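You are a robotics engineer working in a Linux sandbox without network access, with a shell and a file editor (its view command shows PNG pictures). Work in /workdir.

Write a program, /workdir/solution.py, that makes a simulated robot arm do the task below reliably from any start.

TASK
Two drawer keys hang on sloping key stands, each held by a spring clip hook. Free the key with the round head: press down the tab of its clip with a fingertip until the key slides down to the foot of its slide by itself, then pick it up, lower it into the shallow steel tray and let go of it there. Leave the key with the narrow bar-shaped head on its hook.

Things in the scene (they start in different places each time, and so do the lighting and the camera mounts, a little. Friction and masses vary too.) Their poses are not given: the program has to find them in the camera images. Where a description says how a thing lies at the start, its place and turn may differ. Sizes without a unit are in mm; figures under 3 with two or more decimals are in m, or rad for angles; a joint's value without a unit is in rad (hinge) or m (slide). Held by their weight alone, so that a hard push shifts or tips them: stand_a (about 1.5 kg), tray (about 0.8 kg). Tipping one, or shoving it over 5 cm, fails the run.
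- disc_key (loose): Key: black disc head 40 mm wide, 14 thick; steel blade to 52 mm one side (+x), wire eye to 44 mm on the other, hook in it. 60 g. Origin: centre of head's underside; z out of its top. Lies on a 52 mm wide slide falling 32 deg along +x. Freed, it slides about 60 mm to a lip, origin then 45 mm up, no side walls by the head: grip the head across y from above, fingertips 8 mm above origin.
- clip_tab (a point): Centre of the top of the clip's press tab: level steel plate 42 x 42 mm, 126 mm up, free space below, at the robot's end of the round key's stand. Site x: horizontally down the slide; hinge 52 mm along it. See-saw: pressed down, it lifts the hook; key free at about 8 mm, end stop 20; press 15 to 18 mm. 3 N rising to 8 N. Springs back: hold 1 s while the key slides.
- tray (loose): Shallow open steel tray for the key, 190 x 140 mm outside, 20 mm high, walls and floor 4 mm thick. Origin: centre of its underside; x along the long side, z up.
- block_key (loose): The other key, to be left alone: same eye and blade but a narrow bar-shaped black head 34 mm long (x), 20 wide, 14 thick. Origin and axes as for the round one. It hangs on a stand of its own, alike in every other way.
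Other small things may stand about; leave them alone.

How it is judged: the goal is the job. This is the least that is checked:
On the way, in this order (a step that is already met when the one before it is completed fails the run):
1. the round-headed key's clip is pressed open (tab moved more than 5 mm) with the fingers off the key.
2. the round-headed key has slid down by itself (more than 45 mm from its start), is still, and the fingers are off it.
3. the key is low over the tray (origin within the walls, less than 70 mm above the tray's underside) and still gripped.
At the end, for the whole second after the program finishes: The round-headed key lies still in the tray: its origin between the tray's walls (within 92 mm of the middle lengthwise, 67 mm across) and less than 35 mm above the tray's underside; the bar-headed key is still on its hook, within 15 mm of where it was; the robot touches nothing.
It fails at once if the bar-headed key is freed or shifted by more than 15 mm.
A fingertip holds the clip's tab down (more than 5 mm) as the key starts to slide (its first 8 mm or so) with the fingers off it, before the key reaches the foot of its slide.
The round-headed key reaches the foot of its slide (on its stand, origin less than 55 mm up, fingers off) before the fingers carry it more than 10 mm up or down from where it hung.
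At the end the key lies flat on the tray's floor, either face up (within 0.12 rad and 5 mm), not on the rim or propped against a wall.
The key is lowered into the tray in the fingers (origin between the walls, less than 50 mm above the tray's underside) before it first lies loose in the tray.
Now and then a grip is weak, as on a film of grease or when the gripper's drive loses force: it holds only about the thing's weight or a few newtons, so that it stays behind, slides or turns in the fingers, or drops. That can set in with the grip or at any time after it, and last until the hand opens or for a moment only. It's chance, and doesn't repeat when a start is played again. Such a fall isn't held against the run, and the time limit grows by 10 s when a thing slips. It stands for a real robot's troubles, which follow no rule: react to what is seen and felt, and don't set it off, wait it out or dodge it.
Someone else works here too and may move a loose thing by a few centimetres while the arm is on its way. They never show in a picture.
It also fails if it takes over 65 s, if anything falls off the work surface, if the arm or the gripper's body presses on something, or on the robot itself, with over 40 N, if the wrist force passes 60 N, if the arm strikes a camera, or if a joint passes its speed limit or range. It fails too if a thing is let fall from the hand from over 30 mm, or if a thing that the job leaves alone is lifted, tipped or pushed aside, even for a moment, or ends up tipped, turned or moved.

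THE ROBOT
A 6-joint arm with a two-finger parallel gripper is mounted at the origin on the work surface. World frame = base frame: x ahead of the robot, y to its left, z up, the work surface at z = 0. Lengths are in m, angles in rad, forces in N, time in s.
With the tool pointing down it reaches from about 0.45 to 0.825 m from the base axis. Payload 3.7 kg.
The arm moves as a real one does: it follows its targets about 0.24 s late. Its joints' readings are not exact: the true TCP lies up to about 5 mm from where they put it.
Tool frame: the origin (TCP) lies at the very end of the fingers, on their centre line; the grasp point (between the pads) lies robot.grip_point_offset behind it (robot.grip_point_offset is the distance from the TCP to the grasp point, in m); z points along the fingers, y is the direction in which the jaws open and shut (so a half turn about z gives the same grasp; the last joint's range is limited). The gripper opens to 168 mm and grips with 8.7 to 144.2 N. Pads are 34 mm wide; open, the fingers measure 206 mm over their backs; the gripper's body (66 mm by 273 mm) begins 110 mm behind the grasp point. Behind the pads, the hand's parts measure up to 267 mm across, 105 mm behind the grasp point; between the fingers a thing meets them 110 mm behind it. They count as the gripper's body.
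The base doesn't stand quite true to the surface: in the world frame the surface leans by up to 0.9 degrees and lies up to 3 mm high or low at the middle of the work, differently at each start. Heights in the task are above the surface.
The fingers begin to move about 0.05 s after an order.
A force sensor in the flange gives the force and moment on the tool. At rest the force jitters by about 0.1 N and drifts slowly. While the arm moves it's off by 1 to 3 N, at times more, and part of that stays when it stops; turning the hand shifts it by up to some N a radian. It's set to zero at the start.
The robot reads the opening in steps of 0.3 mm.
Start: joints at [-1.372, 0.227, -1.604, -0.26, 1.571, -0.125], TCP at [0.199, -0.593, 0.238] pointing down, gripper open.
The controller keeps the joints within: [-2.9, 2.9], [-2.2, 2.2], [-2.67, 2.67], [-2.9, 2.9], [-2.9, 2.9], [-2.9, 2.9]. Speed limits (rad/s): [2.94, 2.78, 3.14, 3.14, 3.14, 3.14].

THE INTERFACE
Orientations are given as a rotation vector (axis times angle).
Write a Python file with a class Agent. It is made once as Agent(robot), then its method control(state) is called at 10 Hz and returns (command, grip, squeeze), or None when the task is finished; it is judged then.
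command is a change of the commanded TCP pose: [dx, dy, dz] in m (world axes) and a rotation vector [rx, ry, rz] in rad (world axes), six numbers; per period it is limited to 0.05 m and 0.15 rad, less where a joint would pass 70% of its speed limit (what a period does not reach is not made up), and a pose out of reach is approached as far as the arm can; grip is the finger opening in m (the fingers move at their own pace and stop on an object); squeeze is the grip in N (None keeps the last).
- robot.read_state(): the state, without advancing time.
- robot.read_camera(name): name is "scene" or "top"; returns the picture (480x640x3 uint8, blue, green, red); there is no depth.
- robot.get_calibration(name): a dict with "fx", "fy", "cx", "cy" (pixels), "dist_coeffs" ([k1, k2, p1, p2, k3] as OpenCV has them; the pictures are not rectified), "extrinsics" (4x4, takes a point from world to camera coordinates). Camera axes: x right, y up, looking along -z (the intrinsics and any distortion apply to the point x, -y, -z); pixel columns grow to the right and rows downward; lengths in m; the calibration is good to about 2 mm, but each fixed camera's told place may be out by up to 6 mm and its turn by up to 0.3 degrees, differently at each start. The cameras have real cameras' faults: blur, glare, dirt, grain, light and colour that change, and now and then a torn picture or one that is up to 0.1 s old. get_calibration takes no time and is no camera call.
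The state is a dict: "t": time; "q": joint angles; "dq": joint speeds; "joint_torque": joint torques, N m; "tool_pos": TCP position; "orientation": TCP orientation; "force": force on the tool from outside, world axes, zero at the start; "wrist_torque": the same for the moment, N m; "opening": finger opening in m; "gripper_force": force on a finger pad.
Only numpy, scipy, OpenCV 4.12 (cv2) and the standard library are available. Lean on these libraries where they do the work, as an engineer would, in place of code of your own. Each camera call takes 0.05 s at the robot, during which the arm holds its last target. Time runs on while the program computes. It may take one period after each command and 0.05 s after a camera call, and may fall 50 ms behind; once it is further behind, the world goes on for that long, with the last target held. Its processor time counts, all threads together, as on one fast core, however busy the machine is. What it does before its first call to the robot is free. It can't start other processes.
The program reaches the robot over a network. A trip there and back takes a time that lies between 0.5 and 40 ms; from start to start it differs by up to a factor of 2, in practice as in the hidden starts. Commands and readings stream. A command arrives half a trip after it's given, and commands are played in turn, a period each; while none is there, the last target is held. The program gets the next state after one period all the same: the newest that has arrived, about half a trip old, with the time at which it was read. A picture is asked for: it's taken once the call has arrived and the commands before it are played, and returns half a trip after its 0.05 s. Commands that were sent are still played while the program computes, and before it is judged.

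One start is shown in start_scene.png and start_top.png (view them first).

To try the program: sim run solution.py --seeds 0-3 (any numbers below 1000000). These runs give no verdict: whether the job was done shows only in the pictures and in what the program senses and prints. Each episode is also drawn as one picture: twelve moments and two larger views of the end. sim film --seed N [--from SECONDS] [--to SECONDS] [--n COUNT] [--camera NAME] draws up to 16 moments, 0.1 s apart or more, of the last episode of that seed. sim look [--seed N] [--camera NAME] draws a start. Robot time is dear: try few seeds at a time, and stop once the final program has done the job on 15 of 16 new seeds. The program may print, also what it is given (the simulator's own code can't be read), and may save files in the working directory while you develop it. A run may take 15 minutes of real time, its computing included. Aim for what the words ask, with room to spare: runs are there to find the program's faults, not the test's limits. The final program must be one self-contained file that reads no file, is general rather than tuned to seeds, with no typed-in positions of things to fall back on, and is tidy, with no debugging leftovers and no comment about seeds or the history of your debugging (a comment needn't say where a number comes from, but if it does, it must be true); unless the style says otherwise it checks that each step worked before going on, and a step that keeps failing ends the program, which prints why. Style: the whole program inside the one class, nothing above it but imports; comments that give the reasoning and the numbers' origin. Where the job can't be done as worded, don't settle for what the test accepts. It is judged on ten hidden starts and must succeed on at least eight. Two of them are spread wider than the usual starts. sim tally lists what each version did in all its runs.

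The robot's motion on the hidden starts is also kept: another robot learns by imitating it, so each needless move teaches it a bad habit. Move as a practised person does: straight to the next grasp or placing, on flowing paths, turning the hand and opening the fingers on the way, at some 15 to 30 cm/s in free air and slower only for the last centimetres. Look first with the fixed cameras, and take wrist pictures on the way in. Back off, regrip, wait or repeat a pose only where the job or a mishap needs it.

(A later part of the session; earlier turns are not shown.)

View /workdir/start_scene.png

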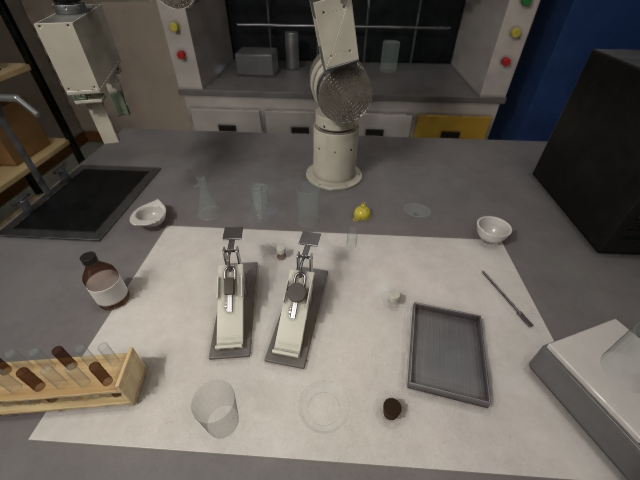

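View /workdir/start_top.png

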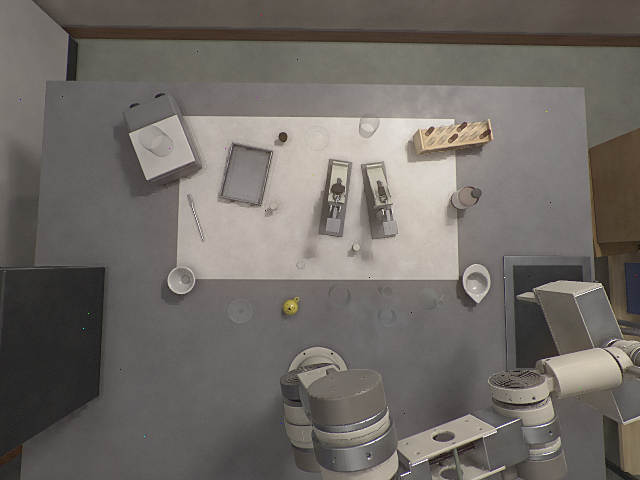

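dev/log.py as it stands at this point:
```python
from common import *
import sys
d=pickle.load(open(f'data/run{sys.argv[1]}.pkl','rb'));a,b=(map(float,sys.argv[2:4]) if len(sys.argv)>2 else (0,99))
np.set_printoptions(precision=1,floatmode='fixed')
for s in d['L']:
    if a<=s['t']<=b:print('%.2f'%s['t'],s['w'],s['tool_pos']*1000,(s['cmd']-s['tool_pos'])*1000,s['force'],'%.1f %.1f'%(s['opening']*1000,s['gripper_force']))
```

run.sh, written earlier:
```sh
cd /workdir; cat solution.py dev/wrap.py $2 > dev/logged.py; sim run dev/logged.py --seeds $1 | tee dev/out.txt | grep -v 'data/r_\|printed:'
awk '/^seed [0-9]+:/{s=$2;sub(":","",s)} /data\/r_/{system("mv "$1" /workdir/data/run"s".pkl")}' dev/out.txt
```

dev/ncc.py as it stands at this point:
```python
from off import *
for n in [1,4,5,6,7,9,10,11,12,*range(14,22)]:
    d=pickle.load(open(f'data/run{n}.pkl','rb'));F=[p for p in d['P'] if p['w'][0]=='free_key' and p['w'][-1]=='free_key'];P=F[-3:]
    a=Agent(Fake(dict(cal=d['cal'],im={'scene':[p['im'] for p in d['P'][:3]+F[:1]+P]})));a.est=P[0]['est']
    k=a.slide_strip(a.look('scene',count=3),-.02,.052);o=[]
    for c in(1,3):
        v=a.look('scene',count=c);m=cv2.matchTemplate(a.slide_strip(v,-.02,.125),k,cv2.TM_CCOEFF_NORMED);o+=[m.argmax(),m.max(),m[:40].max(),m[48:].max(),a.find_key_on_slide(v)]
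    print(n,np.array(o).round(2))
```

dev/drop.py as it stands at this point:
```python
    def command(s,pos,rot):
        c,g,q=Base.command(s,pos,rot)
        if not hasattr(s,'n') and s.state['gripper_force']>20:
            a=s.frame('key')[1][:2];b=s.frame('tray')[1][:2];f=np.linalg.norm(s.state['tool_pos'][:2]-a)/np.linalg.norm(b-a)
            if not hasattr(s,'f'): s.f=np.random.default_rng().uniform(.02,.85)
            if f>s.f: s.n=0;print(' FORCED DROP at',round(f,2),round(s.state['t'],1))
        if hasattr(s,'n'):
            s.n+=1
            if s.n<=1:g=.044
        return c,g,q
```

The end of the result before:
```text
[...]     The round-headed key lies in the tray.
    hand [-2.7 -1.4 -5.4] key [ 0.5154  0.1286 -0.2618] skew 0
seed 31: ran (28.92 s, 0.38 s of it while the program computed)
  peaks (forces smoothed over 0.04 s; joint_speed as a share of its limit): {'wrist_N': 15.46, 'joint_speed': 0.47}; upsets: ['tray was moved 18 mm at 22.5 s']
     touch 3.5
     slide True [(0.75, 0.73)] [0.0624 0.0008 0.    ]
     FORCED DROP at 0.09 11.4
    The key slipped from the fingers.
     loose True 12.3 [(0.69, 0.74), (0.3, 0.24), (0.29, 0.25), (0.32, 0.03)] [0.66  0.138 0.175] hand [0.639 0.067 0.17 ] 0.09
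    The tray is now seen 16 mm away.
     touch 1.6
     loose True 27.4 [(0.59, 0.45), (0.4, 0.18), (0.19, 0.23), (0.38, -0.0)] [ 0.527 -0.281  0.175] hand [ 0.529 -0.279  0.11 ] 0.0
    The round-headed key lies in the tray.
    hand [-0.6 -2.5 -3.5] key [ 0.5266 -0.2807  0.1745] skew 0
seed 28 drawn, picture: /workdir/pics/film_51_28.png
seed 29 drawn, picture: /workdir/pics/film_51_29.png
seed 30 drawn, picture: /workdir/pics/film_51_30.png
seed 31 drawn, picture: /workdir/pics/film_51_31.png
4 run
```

```bash
cd /workdir; python3 dev/log.py 22 9.5 14.8 | awk 'NR%5==0' | cut -c1-120
python3 - <<'E'
import pickle,numpy as np
for n,t in((9,13.7),(16,12.1),(18,10.1),(20,6.5),(23,10.2),(27,11.3),(31,22.5)):
    d=pickle.load(open(f'data/run{n}.pkl','rb'));s=min(d['L'],key=lambda s:abs(s['t']-t));v=s['tool_pos']-[*d['est']['tray'][:2],0];print(n,v.round(3),np.linalg.norm(v).round(3))
E
cp dev/drop.py dev/end.py; sed -i 's/uniform(.02,.85)/uniform(.22,.24)/' dev/end.py; cat >> dev/end.py <<'E'
    def fallen_grasps(s):
        g=[x for x in Base.fallen_grasps(s) if x[2]>.05];print(' grasp',g and np.round(min(g),3));return g
E
cat > dev/tilt.py <<'E'
    def place_pose(s):
        if not hasattr(s,'tl'): s.tl=1;s.skew+=.55;print(' FORCED TILT')
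        return Base.place_pose(s)
E
bash dev/run.sh 22 dev/end.py; bash dev/run.sh 8 dev/tilt.py; python3 dev/log.py 8 10.8 15 | cut -c1-120
```

```bash
cd /workdir; sed -n 1,470p solution.py
```

```text
9.94 pick_from_slide/close_fingers/hold [524.7 182.2  46.2] [-0.5  0.4 -1.1] [ 0.6 -0.8  3.6] 39.2 30.0
10.44 place/travel [522.3 181.8  53.9] [ 2.9 -2.2 63.3] [ 0.8 -0.4 -2.8] 39.2 19.0
10.94 place/travel [533.9 160.5 139.0] [ 24.2 -81.1  13.9] [0.5 1.0 0.5] 39.2 19.0
11.44 place/travel [573.9  40.3 153.6] [ 26.9 -90.7  -4.6] [ 2.1 -0.6 -1.5] 39.2 19.0
11.94 place/travel [609.6 -70.8 130.3] [  1.6 -11.4 -70.1] [ 1.2 -2.3  2.2] 39.2 19.0
12.52 place/feel_down/feel_down [612.1 -83.6  48.9] [ -0.9   1.3 -24.0] [ 1.6 -0.8  0.6] 39.2 19.0
13.02 place/feel_down/feel_down [610.8 -82.9  21.6] [ 0.4  0.7 -5.6] [ 1.5 -1.0 -0.5] 39.2 19.0
13.52 place/feel_down/feel_down [611.4 -82.7  15.6] [-0.2  0.5 -3.6] [ 1.7 -0.6 -0.1] 39.2 19.0
14.02 place/feel_down/feel_down [611.3 -82.7  11.3] [-0.1  0.4 -3.4] [ 1.1 -0.5  0.0] 39.2 19.0
14.52 place/ease_off [612.4 -83.0   8.6] [-1.2  0.8  0.6] [ 0.5 -0.2 11.1] 39.5 19.9
9 [0.021 0.085 0.181] 0.201
16 [0.006 0.188 0.182] 0.262
18 [-0.023 -0.147  0.165] 0.222
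20 [-0.177 -0.128  0.169] 0.276
23 [ 0.011 -0.234  0.183] 0.297
27 [ 0.093 -0.229  0.182] 0.307
31 [0.06  0.172 0.169] 0.248
seed 22: ran (50.3 s, 0.57 s of it while the program computed)
  peaks (forces smoothed over 0.04 s; joint_speed as a share of its limit): {'wrist_N': 32.42, 'joint_speed': 0.46}
     touch 0.5
     slide True [(0.82, 0.7)] [0.0638 0.0005 0.    ]
     FORCED DROP at 0.25 11.1
    The key slipped from the fingers.
     loose True 12.0 [(0.74, 0.54), (0.33, 0.27), (0.3, 0.27), (0.3, 0.22)] [0.563 0.047 0.   ] hand [ 0.593 -0.026  0.153] 0.04
     grasp [0.605 1.571 0.096 0.116 0.003 0.   ]
    The fingers closed to 57 mm, which is not the key.
     loose True 20.1 [(0.68, 0.51), (0.42, 0.29), (0.41, 0.29), (0.22, 0.24)] [0.595 0.048 0.087] hand [0.564 0.049 0.18 ] 1.57
     grasp [0.317 1.571 0.096 0.116 0.003 0.   ]
    The fingers closed to 57 mm, which is not the key.
     loose True 26.8 [(0.71, 0.53), (0.45, 0.24), (0.44, 0.24), (0.21, 0.14)] [0.627 0.05  0.   ] hand [0.596 0.049 0.18 ] 1.66
     grasp [0.317 1.571 0.096 0.116 0.003 1.   ]
    The fingers closed to 61 mm, which is not the key.
     loose True 37.7 [(0.73, 0.54), (0.37, 0.26), (0.34, 0.26), (0.21, 0.11)] [0.659 0.049 0.   ] hand [0.629 0.051 0.18 ] 1.57
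     grasp [0.3   1.571 0.096 0.116 0.003 1.   ]
    The fingers closed to 56 mm, which is not the key.
     loose True 48.7 [(0.73, 0.54), (0.19, 0.07), (0.23, -0.03), (0.16, -0.03)] [ 0.636  0.048 -0.262] hand [0.661 0.05  0.18 ] 1.57
    Stopped: the key did not reach the tray in five tries
    hand [-1.7 -1.3 -0.5] key [ 0.6357  0.0475 -0.2618] skew 0
seed 22 drawn, picture: /workdir/pics/film_52_22.png
1 run
seed 8: ran (15.9 s, 0.34 s of it while the program computed)
  peaks (forces smoothed over 0.04 s; joint_speed as a share of its limit): {'wrist_N': 11.43, 'joint_speed': 0.67}; upsets: ['tray was moved 16 mm at 8.3 s']
     touch 5.9
     slide True [(0.73, 0.79)] [0.0635 0.0011 0.    ]
     FORCED TILT
    The tray is now seen 16 mm away.
     touch 5.9
     loose True 14.4 [(0.64, 0.54), (0.6, 0.55), (0.38, 0.15), (0.36, 0.06)] [0.712 0.061 0.087] hand [0.717 0.064 0.11 ] -0.09
    The round-headed key lies in the tray.
    hand [-4.9 -2.4 -5.9] key [0.7124 0.0607 0.0873] skew 0.8
seed 8 drawn, picture: /workdir/pics/film_53_8.png
1 run
10.82 place/travel [714.6  23.5 144.6] [ -7.3  27.9 -64.5] [3.2 0.5 2.3] 38.6 30.0
10.92 place/travel [714.6  36.2 130.1] [ -7.3  15.2 -65.5] [1.6 1.4 2.3] 38.6 30.0
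11.02 place/travel [712.6  44.5 108.2] [ -5.3   6.9 -53.5] [3.2 2.2 0.2] 38.6 30.0
11.12 place/travel [710.2  48.3  86.8] [  1.7   9.2 -34.4] [2.9 0.8 1.1] 38.6 30.0
11.48 place/travel [708.0  50.2  58.4] [ 7.5 12.4 -8.0] [ 2.6  0.1 -0.1] 38.6 30.0
11.58 place/travel [709.7  51.3  59.0] [ 7.1 13.0 -9.3] [ 2.7 -0.4  1.4] 38.6 30.0
11.68 place/feel_down/feel_down [712.4  55.2  57.4] [  4.5   9.1 -14.6] [ 2.5 -0.2  1.3] 38.6 30.0
11.78 place/feel_down/feel_down [714.5  59.9  54.2] [  2.3   4.4 -18.4] [3.3 0.5 0.9] 38.6 30.0
11.88 place/feel_down/feel_down [716.0  62.8  51.5] [  0.8   1.6 -20.8] [2.8 0.8 1.8] 38.6 30.0
11.98 place/feel_down/feel_down [716.8  63.5  46.0] [  0.0   0.8 -18.9] [3.4 0.9 1.6] 38.6 30.0
12.08 place/feel_down/feel_down [716.7  63.5  39.2] [  0.1   0.8 -14.6] [3.9 0.7 2.6] 38.6 30.0
12.18 place/feel_down/feel_down [716.9  63.3  34.2] [ -0.1   1.0 -11.4] [4.3 0.7 5.7] 38.3 30.0
12.28 place/feel_down/feel_down [716.9  63.4  30.1] [-0.1  0.9 -8.5] [3.5 0.4 6.0] 38.3 30.0
12.38 place/feel_down/feel_down [716.9  63.6  27.2] [-0.1  0.8 -6.4] [ 4.3 -0.2  5.7] 38.3 30.0
12.48 place/feel_down/feel_down [716.9  63.7  25.2] [-0.1  0.7 -5.2] [4.0 0.3 5.6] 38.3 30.0
12.58 place/feel_down/feel_down [717.0  63.7  23.7] [-0.2  0.6 -4.6] [ 3.5 -0.2  5.3] 38.3 30.0
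12.68 place/feel_down/feel_down [717.0  63.8  22.6] [-0.2  0.6 -4.2] [3.6 0.4 5.2] 38.3 30.0
12.78 place/feel_down/feel_down [717.0  63.8  21.7] [-0.2  0.6 -4.1] [4.2 0.6 5.3] 38.3 30.0
12.88 place/feel_down/feel_down [717.0  63.8  20.8] [-0.2  0.5 -4.0] [3.8 1.0 5.5] 38.3 30.0
12.98 place/ease_off [717.1  63.8  20.5] [-0.3  0.5  4.0] [ 0.9  0.7 10.3] 38.3 30.0
13.08 place/ease_off [717.4  63.8  20.3] [-0.6  0.5  0.6] [ 0.7  0.3 12.9] 38.3 30.0
13.18 place/hold [717.3  63.8  20.4] [-0.5  0.5  0.5] [3.9 0.7 4.5] 38.3 30.0
13.28 place/hold [717.0  63.8  21.5] [-0.2  0.5 -0.5] [2.7 1.0 1.0] 40.1 0.0
13.38 locate_key/travel [717.1  63.8  22.0] [-0.3  0.5  1.7] [3.1 0.2 1.4] 49.9 0.0
13.48 locate_key/travel [717.0  63.8  21.9] [-0.2  0.5 10.2] [2.9 0.0 1.2] 51.7 0.0
13.58 locate_key/travel [716.6  63.8  21.7] [ 0.2  0.5 24.3] [3.3 0.6 0.8] 52.0 0.0
13.68 locate_key/travel [716.2  63.8  23.7] [ 0.6  0.5 41.8] [ 3.0  0.9 -0.3] 52.0 0.0
13.78 locate_key/travel [716.1  63.8  30.5] [ 0.7  0.5 54.4] [3.3 1.4 0.1] 52.0 0.0
13.88 locate_key/travel [716.5  63.8  42.9] [ 0.3  0.5 56.0] [ 2.8  0.2 -0.1] 52.0 0.0
13.98 locate_key/travel [717.1  63.8  59.6] [-0.3  0.5 47.6] [2.9 0.4 0.3] 52.0 0.0
14.08 locate_key/travel [717.8  63.8  78.2] [-1.0  0.5 31.8] [1.7 1.2 0.9] 52.0 0.0
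14.18 locate_key/hold [718.3  63.8  94.2] [-1.5  0.5 15.8] [3.3 0.3 2.3] 52.0 0.0
14.28 locate_key/hold [718.4  63.8 105.1] [-1.5  0.5  4.9] [3.2 0.4 3.1] 52.0 0.0
14.38  [717.9  63.8 109.5] [-1.1  0.5  0.5] [3.6 0.7 1.8] 52.0 0.0
```

```text
from itertools import product

import cv2
import numpy as np
from scipy.ndimage import gaussian_filter1d, median_filter
from scipy.spatial.transform import Rotation


class Agent:
    """Frees the round-headed key from its clip and lays it in the tray.

    Things are found by fitting their 3-D outlines to edges in the two fixed
    cameras. The job is a generator that yields one command per period.
    Lengths are in m. A frame is a pair (rotation matrix, origin). A stand's
    frame lies on the surface under its tab's centre, x down the slide.
    """

    PERIOD = 0.1
    LAG = 0.3                           # the arm's 0.24 s, in whole periods
    CAMERAS = ("scene", "top")
    UP = np.array([0.0, 0.0, 1.0])

    # From the task's description.
    SLOPE = np.radians(32)
    TAB_HEIGHT = 0.126
    PRESS_DEPTH = 0.0165                # middle of the 15 to 18 mm asked for
    SLIDE_TRAVEL = 0.060
    HEAD_RADIUS, HEAD_THICK = 0.020, 0.014
    TRAY_INSIDE = np.array([0.091, 0.066])      # half sizes
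    TRAY_FLOOR = 0.004
    PAD_HALF, FINGER_THICK = 0.017, 0.019
    BODY_HALF = np.array([0.033, 0.137])

    # Measured in pictures: the hanging key's origin in its stand's frame.
    KEY_HUNG = np.array([0.1166, 0.0, 0.0742])
    # Measured by touch: the key lies this much further out of the slide's plane.
    KEY_PROUD = 0.0026
    # Measured: going down, the arm stops about this far above its target.
    SHORTFALL = 0.0013

    # Chosen.
    SPEED, ACCEL, TURN_RATE = 0.28, 0.6, 0.9
    CREEP = 0.008                       # a hard touch was measured at up to 5 N per mm/s
    SQUEEZE = 30.0                      # 50 times the key's weight
    TIP_GAP = 0.002                     # the fingers' low edge over the slide
    GRIP_AHEAD = 0.004                  # pads' middle down the slope, for more of the head's rim
    RELEASE_ROOM = 0.012                # opening beyond the key's width to let go
    CLEAR_HEIGHT = 0.170                # fingertips well over the clips

    def __init__(self, robot):
        self.robot = robot
        self.state = None
        self.lens = {name: self.make_lens(robot.get_calibration(name)) for name in self.CAMERAS}
        # Everything estimated from pictures. Cameras: error of place and turn.
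        # Surface: height and two slopes. Hand: where it is seen less where the
        # joints put it. Things, added when found: x, y, yaw.
        self.est = {"scene": np.zeros(6), "top": np.zeros(6),
                    "surface": np.zeros(3), "hand": np.zeros(2)}
        self.hand_dz = 0.0              # the hand's height error, found by touch
        # Spreads about zero, roughly half the stated bounds. The hand's is
        # wider, as it also takes up what is left of the cameras' error.
        camera_spread = [0.003] * 3 + [0.0025] * 3
        self.spread = {"scene": camera_spread, "top": camera_spread,
                       "surface": [0.002, 0.007, 0.007], "hand": [0.005] * 2}
        self.models = self.make_models()
        self.key_bed = None             # frame of the plane the key lies on
        self.key_on_slide = True
        self.lowered = False            # the key has been down in the tray in the fingers
        self.span = 0.0                 # the width of key between the pads
        self.skew = 0.0                 # the fingers' angle to the gripped key's z
        self.twist = 0.0                # the hand's turn from the gripped key's x
        self.tip_height = 0.0           # the TCP over the gripped key's underside
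        self.rest_force = 0.0
        self.start_pos = None
        self.first_views = self.first_masks = self.key_picture = None
        self.tall_things = None
        self.pos = self.rot = self.grip = None      # as last commanded
        self.speed = 0.0
        self.squeeze = self.SQUEEZE
        self.steps = self.job()

    def control(self, state):
        self.state = state
        try:
            return next(self.steps, None)
        except RuntimeError as reason:
            print(f"Stopped: {reason}")
            return None

    # ------------------------------------------------------------------ job

    def job(self):
        self.pos = np.array(self.state["tool_pos"])
        self.rot = Rotation.from_rotvec(self.state["orientation"])
        self.start_pos = self.pos
        self.survey()
        yield from self.free_key()
        for _ in range(5):
            if (yield from self.pick_from_slide() if self.key_on_slide else self.pick_fallen()):
                yield from self.place()
            yield from self.locate_key()
            if self.lowered and self.key_in_tray():
                print("The round-headed key lies in the tray.")
                return
        raise RuntimeError("the key did not reach the tray in five tries")

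    def free_key(self):
        """Press the tab with the shut fingers until the key is seen at the foot."""
        self.grip = 0.0
        for _ in range(3):
            tab, rot = self.press_pose()
            if np.linalg.norm(self.pos - tab) > 0.1:
                yield from self.travel([*self.round_base(tab + 0.09 * self.UP), tab + 0.035 * self.UP],
                                       rot, end_speed=0.07)
            if self.has_moved("stand", self.look("scene")):
                tab, rot = self.press_pose()
                yield from self.travel([tab + 0.03 * self.UP], rot)
            touch = yield from self.feel_down(tab[2], force=1.8, speed=0.025,
                                              depth=self.PRESS_DEPTH + self.SHORTFALL)
            if touch is not None:
                yield from self.hold(0.9)       # with the pictures, over the 1 s asked for
                views = self.look("scene", count=3)
                self.has_moved("stand", views)
                if self.key_has_slid(views):
                    self.hand_dz = tab[2] - touch
                    self.sight_hand(views)
                    self.has_moved("tray", views)
                    return
            print("The fingers did not meet the tab." if touch is None else "The key has not slid down.")
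            yield from self.travel([tab + 0.035 * self.UP], speed=0.1)
            yield from self.hold(self.LAG)
        raise RuntimeError("the key did not slide down in three presses")

    def press_pose(self):
        """As the tab tips it bears on the fingers' front edge: put that at its centre."""
        tab = self.to_world(self.frame("stand"), [-self.PAD_HALF, 0, self.TAB_HEIGHT])
        return self.to_arm(tab), self.hand_rotation(self.est["stand"][2], 0.0)

    def pick_from_slide(self):
        """Grip the key's head across the slide. True if it is between the pads."""
        axes, origin = self.frame("key")
        slope = np.arcsin(-axes[2, 0])
        yaw = np.arctan2(axes[1, 0], axes[0, 0])
        self.span, self.twist = 2 * self.HEAD_RADIUS, 0.0
        # Leaning with the slope, as far as the reach allows, lets the flat fingertips
        # cover more of the head's thin rim. Up to 20 degrees the body stays above the clips.
        for lean in np.arange(np.radians(20), -0.02, -0.02):
            self.skew = slope - lean
            self.tip_height = self.TIP_GAP + self.PAD_HALF * np.sin(self.skew)
            rot = self.hand_rotation(yaw, lean)
            grasp = self.to_arm(origin + axes @ [self.GRIP_AHEAD, 0, self.tip_height]) - self.SHORTFALL * self.UP
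            back = -rot.apply(self.UP)
            over = np.array([*(grasp + 0.06 * back)[:2], self.CLEAR_HEIGHT])
            if self.stretch(over, rot) < 0.645:
                break
        else:
            raise RuntimeError("the key is out of reach")
        opening = self.span + 0.024     # wider than the 52 mm slide, so nothing to land on
        yield from self.reach_to(over, grasp + 0.025 * back, rot, opening, 0.06)
        self.rest_force = self.state["force"][2]
        # Round a key that is off the slide's middle a finger may land on the slide after all.
        speed = 0.06 if abs(self.est["key"][1]) < 0.005 else self.CREEP
        if not (yield from self.travel([grasp], speed=speed, stop=lambda: self.push() > 6)):
            yield from self.ease_off()
        yield from self.hold(0.2)
        for _ in range(3):
            width = yield from self.close_fingers(opening)
            if self.holding():
                return True
            if not 0.047 < width < 0.056:
                break
            print("That was the slide; the head is a little higher.")
            yield from self.travel([self.pos + 0.003 * axes[:, 2]])
            yield from self.hold(0.2)
        if width < 0.005:
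            self.hand_dz += 0.003       # they shut above the head: go lower next time
        return False

    def pick_fallen(self):
        """Grip a key that lies flat, on the bench or in the tray. True if it is between the pads."""
        bed = self.to_arm(self.frame("key")[1])
        over = np.array([*bed[:2], self.CLEAR_HEIGHT])
        self.skew = 0.0
        grasps = self.fallen_grasps()
        while grasps:
            _, self.twist, self.span, opening, self.tip_height, tight = min(grasps)
            rot = self.hand_rotation(self.est["key"][2] + self.twist, 0.0)
            if self.stretch(over, rot) > 0.65 or self.stretch(bed, rot) < 0.16:
                raise RuntimeError("the key has fallen out of reach")
            # Creep from above the key or, where room is tight, from above the small things.
            yield from self.reach_to(over, bed + (0.05 if tight else 0.016) * self.UP, rot, opening, self.CREEP)
            yield from self.hold(self.LAG)
            self.rest_force = self.state["force"][2]
            if not (yield from self.travel([bed + (self.tip_height - self.SHORTFALL) * self.UP],
                                           speed=self.CREEP, stop=lambda: self.push() > 4)):
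                yield from self.ease_off()
            if self.pos[2] < bed[2] + self.HEAD_THICK - 0.002:
                yield from self.hold(0.2)
                yield from self.close_fingers(opening)
                return self.holding()
            print("The hand met something beside the key.")
            yield from self.travel([bed + 0.09 * self.UP])
            grasps = [grasp for grasp in grasps if abs(np.sin(grasp[1] - self.twist)) > 0.4]
        raise RuntimeError("the key has fallen where the fingers have no room")

    def fallen_grasps(self):
        """The grasps that have room, as (cost, twist, span, opening, tip height, tight).

        Across the head is best, and being round it allows some turn before a
        pad meets the eye. Beside a wall or between the stands only a grasp from
        end to end fits.
        """
        origin, heading = self.frame("key")[1], self.est["key"][2]
        plates, slides = (np.vstack([self.to_world(self.frame(name), part["points"]) for name in ("stand", "other")])
                          for part in self.models["stand"][:2])
        walls = [self.to_world(self.frame("tray"), part["points"]) for part in self.models["tray"]]
        tall = self.tall_points()
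        obstacles = (np.vstack([slides, *walls, tall]), plates, self.find_clutter(origin))
        grasps = []
        for degrees in range(-210, 211, 10):
            askew = abs((degrees + 45) % 90 - 45)
            endwise = (degrees + 45) % 180 >= 90
            yaw = heading + np.radians(degrees)
            if askew > (10 if endwise else 20) or not self.wrist_allows(origin, yaw):
                continue
            # Which end is the 52 mm blade and which the 44 mm eye isn't known.
            span, opening, tip = (0.096, 0.116, 0.003) if endwise else (0.040, 0.054, 0.006)
            # Each finger's footprint, from open to closed on the key.
            half = [self.PAD_HALF, (opening - span) / 4 + self.FINGER_THICK / 2]
            side = (span / 2 + half[1]) * self.yaw_matrix(yaw)[:, 1]
            solid, plate, clutter = (min(self.gap(points, origin + sign * side, yaw, half) for sign in (-1, 1))
                                     for points in obstacles)
            body = self.gap(tall, origin, yaw, self.BODY_HALF)
            if solid < -0.003 or body < 0 or endwise and plate < -0.003:
                continue
            if not endwise and plate < 0.002:
                tip = 0.0105            # just over a stand's base plate
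            # Clutter only counts against a grasp, as some of it is mere shadow.
            cost = (0.2 * abs(yaw - self.hand_yaw()) + 0.015 * askew + 0.3 * endwise + 0.8 * (plate < 0.002)
                    + 200 * max(0.005 - solid, 0) + 100 * max(0.010 - body, 0) + 80 * max(0.003 - clutter, 0))
            grasps.append((cost, np.radians(degrees), span, opening, tip, min(solid, body, clutter - 0.02) < 0.006))
        return grasps

    def gap(self, points, centre, yaw, half):
        """Seen from above, the room between a rectangle and the nearest point; negative if inside."""
        return (abs((points - centre) @ self.yaw_matrix(yaw))[:, :2] - half).max(axis=1).min(initial=1.0)

    def tall_points(self):
        """What reaches up to the gripper's body when the fingers are down: the clips and the like."""
        clip = list(product(np.arange(-0.021, 0.09, 0.01), (-0.021, 0.021), [self.TAB_HEIGHT]))
        return np.vstack([self.tall_things] + [self.to_world(self.frame(name), clip) for name in ("stand", "other")])

    def reach_to(self, over, goal, rot, opening, end_speed):
        """Go to a goal above the key, by way of the point over it unless already there."""
        way = [over, goal]
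        if np.linalg.norm((self.pos - goal)[:2]) < 0.04 and (rot * self.rot.inv()).magnitude() < 0.5:
            way = [goal]
            self.grip = opening
        elif self.pos[2] < over[2] - 0.01:
            way.insert(0, [*self.pos[:2], over[2]])
        yield from self.travel(way, rot, end_speed=end_speed, grip=opening)

    def close_fingers(self, opening):
        """Close and return the width reached; if that isn't the key, go back to the opening."""
        self.grip, self.squeeze = 0.0, self.SQUEEZE
        yield from self.hold(0.2)
        for _ in range(10):
            width = self.state["opening"]
            yield from self.hold(self.PERIOD)
            if abs(self.state["opening"] - width) < 0.001:
                break
        if not self.holding():
            print(f"The fingers closed to {1000 * width:.0f} mm, which is not the key.")
            self.grip = opening
            yield from self.hold(0.1 + (opening - width) / 0.15)    # they open at 0.15 m/s
        return width

    def holding(self):
        return abs(self.state["opening"] - self.span) < 0.0065

    def place(self):
        """Carry the key over, set it on the tray's floor and let go."""
        def lost():
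            if self.holding() and np.linalg.norm(self.state["tool_pos"] - spot) < 0.025:
                self.lowered = True
            return not self.holding()

        spot, rot = self.place_pose()
        # A key that fell into the tray need only come up a little to be set down properly.
        height = spot[2] + 0.05 if self.key_in_tray() else self.carry_height(spot)
        way = [[*self.pos[:2], height], [*spot[:2], height], spot + 0.04 * self.UP]
        yield from self.travel(way, rot, end_speed=0.07, stop=lost)
        touch = None
        for _ in range(3):
            if lost():
                print("The key slipped from the fingers.")
                break
            if self.has_moved("tray", self.look("scene")):
                spot, rot = self.place_pose()
                way = [] if touch is None else [[*self.pos[:2], spot[2] + 0.04]]
                yield from self.travel([*way, spot + 0.035 * self.UP], rot, stop=lost)
            elif touch is not None:
                print("The key has turned in the fingers; easing it flat against the floor.")
                self.squeeze = 9.0      # about the gripper's least
                yield from self.travel([spot], speed=self.CREEP, stop=lambda: lost() or self.push() > 15)
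                yield from self.ease_off()
                break
            touch = yield from self.feel_down(spot[2], force=2.5, speed=self.CREEP, stop=lost)
            if touch is not None:
                yield from self.ease_off()
                # Much higher is the rim, or the end of a key that hangs askew.
                if touch < spot[2] + 0.009:
                    break
            elif not lost():
                raise RuntimeError("the tray's floor was not where it was seen")
        self.grip = self.span + self.RELEASE_ROOM
        if self.holding():
            yield from self.hold(0.2)

    def place_pose(self):
        """The hand's pose that lays the key flat in the tray.

        It takes the least turn and shift from the middle that keep key and
        fingers off the walls and the wide body, which comes down to about the
        clips' height, away from tall things.
        """
        tray = self.frame("tray")
        key = np.array([[0.052, 0.007, 0], [0.052, -0.007, 0], [-0.044, 0.012, 0], [-0.044, -0.012, 0]])
        finger = (self.span + self.RELEASE_ROOM) / 2 + self.FINGER_THICK
        extent = np.vstack([key @ self.yaw_matrix(self.twist), *product((-0.022, 0.022), (-finger, finger), [0])])
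        tall = self.tall_points()
        yaw_now, choices = self.hand_yaw(), []
        for yaw in yaw_now + np.radians(np.arange(-96, 97, 6)):
            if not self.wrist_allows(tray[1], yaw):
                continue
            turned = extent @ self.yaw_matrix(yaw - self.est["tray"][2]).T
            to_body = self.hand_rotation(yaw, -self.skew).apply([0, 0, -0.125])
            for shift in product(np.linspace(-0.024, 0.024, 5), (-0.006, 0.0, 0.006), [self.TRAY_FLOOR]):
                spot = self.to_world(tray, shift) + self.tip_height * self.UP
                wall_gap = (self.TRAY_INSIDE - abs(turned + shift)[:, :2]).min()
                body_gap = self.gap(tall, spot + to_body, yaw, self.BODY_HALF)
                cost = (abs(yaw - yaw_now) + 4 * np.hypot(*shift[:2])
                        + 100 * max(0.017 - wall_gap, 0) + 100 * max(0.018 - body_gap, 0))
                choices.append((cost, yaw, spot))
        _, yaw, spot = min(choices, key=lambda choice: choice[0])
        spot = self.to_arm(spot + self.GRIP_AHEAD * self.yaw_matrix(yaw)[:, 0])
        # Close to the base the arm can't fold enough to lean all the way back;
        # then the blade's tip lands first and the head has a few millimetres to go.
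        lean = -self.skew
        while lean < 0 and self.stretch(spot, self.hand_rotation(yaw, lean)) < 0.18:
            lean += 0.02
        return spot + 0.03 * np.sin(lean + self.skew) * self.UP, self.hand_rotation(yaw, lean)

    def carry_height(self, goal):
        """High enough for the key to pass over the parts of the stands on the way."""
        along = np.arange(-0.02, 0.24, 0.02)
        ridge = np.c_[along, 0 * along, np.interp(along, [0.08, 0.23], [0.135, 0.03])]
        ridge = np.vstack([self.to_world(self.frame(name), ridge) for name in ("stand", "other")])
        way = np.linspace(self.pos[:2], goal[:2], 40)
        near = np.linalg.norm(ridge[:, None, :2] - way, axis=2).min(axis=1) < 0.075
        return ridge[near, 2].max(initial=0.07) + 0.045

    def locate_key(self):
        """Lift the empty hand clear and see where the key lies."""
        # It can only have fallen somewhere between where it lay and here.
        trail = np.linspace(self.frame("key")[1][:2], self.pos[:2], 20)
        # With the jaws in line with the scene camera, one finger hides the key until higher up.
        height = 0.11 + 0.07 * (abs(self.hand_yaw()) > 0.9)
        if self.pos[2] < height - 0.005:
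            yield from self.travel([[*self.pos[:2], height]])
        yield from self.hold(0.2 if self.lowered else 0.6)      # a fallen key must come to rest
        views = self.look("scene", count=3)
        if not self.lowered:
            self.has_moved("tray", views)
            self.has_moved("stand", views)
        if self.find_key(views, trail):
            return
        print("The key is not in sight; moving the arm out of both cameras' way.")
        way = [[*point[:2], self.start_pos[2]] for point in (self.pos, *self.round_base(self.start_pos))]
        # Back there, much more yaw would pass the last joint's range.
        yield from self.travel(way, self.hand_rotation(min(self.hand_yaw(), 1.0), 0.0))
        yield from self.hold(self.LAG)
        views = self.look(*self.CAMERAS, count=3)
        self.has_moved("tray", views)
        if not self.find_key(views, trail):
            raise RuntimeError("the key is nowhere to be seen")

    def key_in_tray(self):
        """Head, blade and eye all between the walls, so that none can rest on the rim."""
        tray = self.frame("tray")
        ends = self.to_world(self.frame("key"), [[0.046, 0, 0], [-0.046, 0, 0], [0, 0.016, 0], [0, -0.016, 0]])
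        return (abs((ends - tray[1]) @ tray[0])[:, :2] < self.TRAY_INSIDE).all()

    # --------------------------------------------------------------- motion

    def command(self, pos, rot):
        change = np.r_[pos - self.pos, (rot * self.rot.inv()).as_rotvec()]
        self.speed = np.linalg.norm(change[:3]) / self.PERIOD
        self.pos, self.rot = pos, rot
        return change, self.grip, self.squeeze

    def hold(self, seconds):
        for _ in range(round(seconds / self.PERIOD)):
            yield self.command(self.pos, self.rot)

    def travel(self, points, rot=None, speed=SPEED, end_speed=0.0, grip=None, stop=None):
        """One flowing move past the points. False if stop() cut it short.

        The hand turns, and the fingers open, only once it has left its start.
        """
        path = self.rounded(np.array([self.pos, *points], float))
        legs = np.linalg.norm(np.diff(path, axis=0), axis=1) + 1e-9
        arc = np.r_[0, np.cumsum(legs)]
        start = self.rot
        turn = np.zeros(3) if rot is None else (rot * start.inv()).as_rotvec()
        straight = min(0.06, 0.2 * arc[-1])
        share = np.clip((arc - straight) / (arc[-1] - 1.5 * straight), 0, 1)
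        share = share * share * (3 - 2 * share)
        # The fastest speeds that the bends, the turning and the acceleration allow.
        bend = np.linalg.norm(np.diff(np.diff(path, axis=0) / legs[:, None], axis=0), axis=1) / legs[1:]
        limit = np.r_[self.speed, np.sqrt(1.5 * self.ACCEL / (bend + 1e-9)), end_speed].clip(max=speed)
        limit = np.minimum(limit, self.TURN_RATE / (np.linalg.norm(turn) * np.gradient(share, arc) + 1e-9))
        # The controller drops motion past 70% of a joint's speed limit, which the
        # elbow nears when the arm is almost straight: keep it to half its limit.
        stretch = self.stretch(path, Rotation.from_rotvec(share[:, None] * turn) * start)
        elbow = 2 * np.arccos(np.minimum(stretch / 0.6603, 1))
        limit = np.minimum(limit, 1.57 / (abs(np.gradient(elbow, arc)) + 1e-9))
        pace = np.sqrt((limit ** 2 + 2 * self.ACCEL * abs(arc[:, None] - arc)).min(axis=1))
        times = np.r_[0, np.cumsum(2 * legs / (pace[1:] + pace[:-1]))]
        for t in np.linspace(0, times[-1], int(np.ceil(times[-1] / self.PERIOD)) + 1)[1:]:
            if stop is not None and stop():
                return False
            if grip is not None and np.interp(t, times, arc) >= min(0.07, arc[-1] / 2):
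                self.grip = grip
            yield self.command(np.array([np.interp(t, times, axis) for axis in path.T]),
                               Rotation.from_rotvec(np.interp(t, times, share) * turn) * start)
        self.speed = end_speed
        return True

    @staticmethod
    def rounded(corners):
        """Evenly spaced points on a polyline whose corners are cut by parabolas."""
        path = [corners[0]]
        u = np.linspace(0, 1, 60)[:, None]
        for i in range(1, len(corners) - 1):
            ends = []
            for j in (i - 1, i + 1):
                leg = corners[j] - corners[i]
                most = 0.7 if j in (0, len(corners) - 1) else 0.5
                ends.append(corners[i] + leg * min(most, 0.06 / (np.linalg.norm(leg) + 1e-9)))
            path.extend((1 - u) ** 2 * ends[0] + 2 * u * (1 - u) * corners[i] + u ** 2 * ends[1])
        path = np.array(path + [corners[-1]])
        arc = np.r_[0, np.cumsum(np.linalg.norm(np.diff(path, axis=0), axis=1))]
        return np.stack([np.interp(np.linspace(0, arc[-1], 150), arc, axis) for axis in path.T], axis=1)

    def round_base(self, goal):
        """Way points to the goal: straight, but bowed out where that passes too near the base."""
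        radii = np.linalg.norm([self.pos[:2], goal[:2]], axis=1)
        middle = (self.pos + goal) / 2 * [1, 1, 0]
        bow = middle * max(min(radii.mean(), 0.47) / np.linalg.norm(middle) - 1, 0)
        return [self.pos + u * (goal - self.pos) + 4 * u * (1 - u) * bow for u in np.arange(1, 9) / 8]

    def push(self):
        """Upward force on the hand since the last tare."""
        return self.state["force"][2] - self.rest_force

    def feel_down(self, expected, force, speed, depth=0.0, stop=None):
        """Go down, slowly near the expected height, to a touch and then depth further.

        Returns the height of the touch, or None. A force that doesn't last
```

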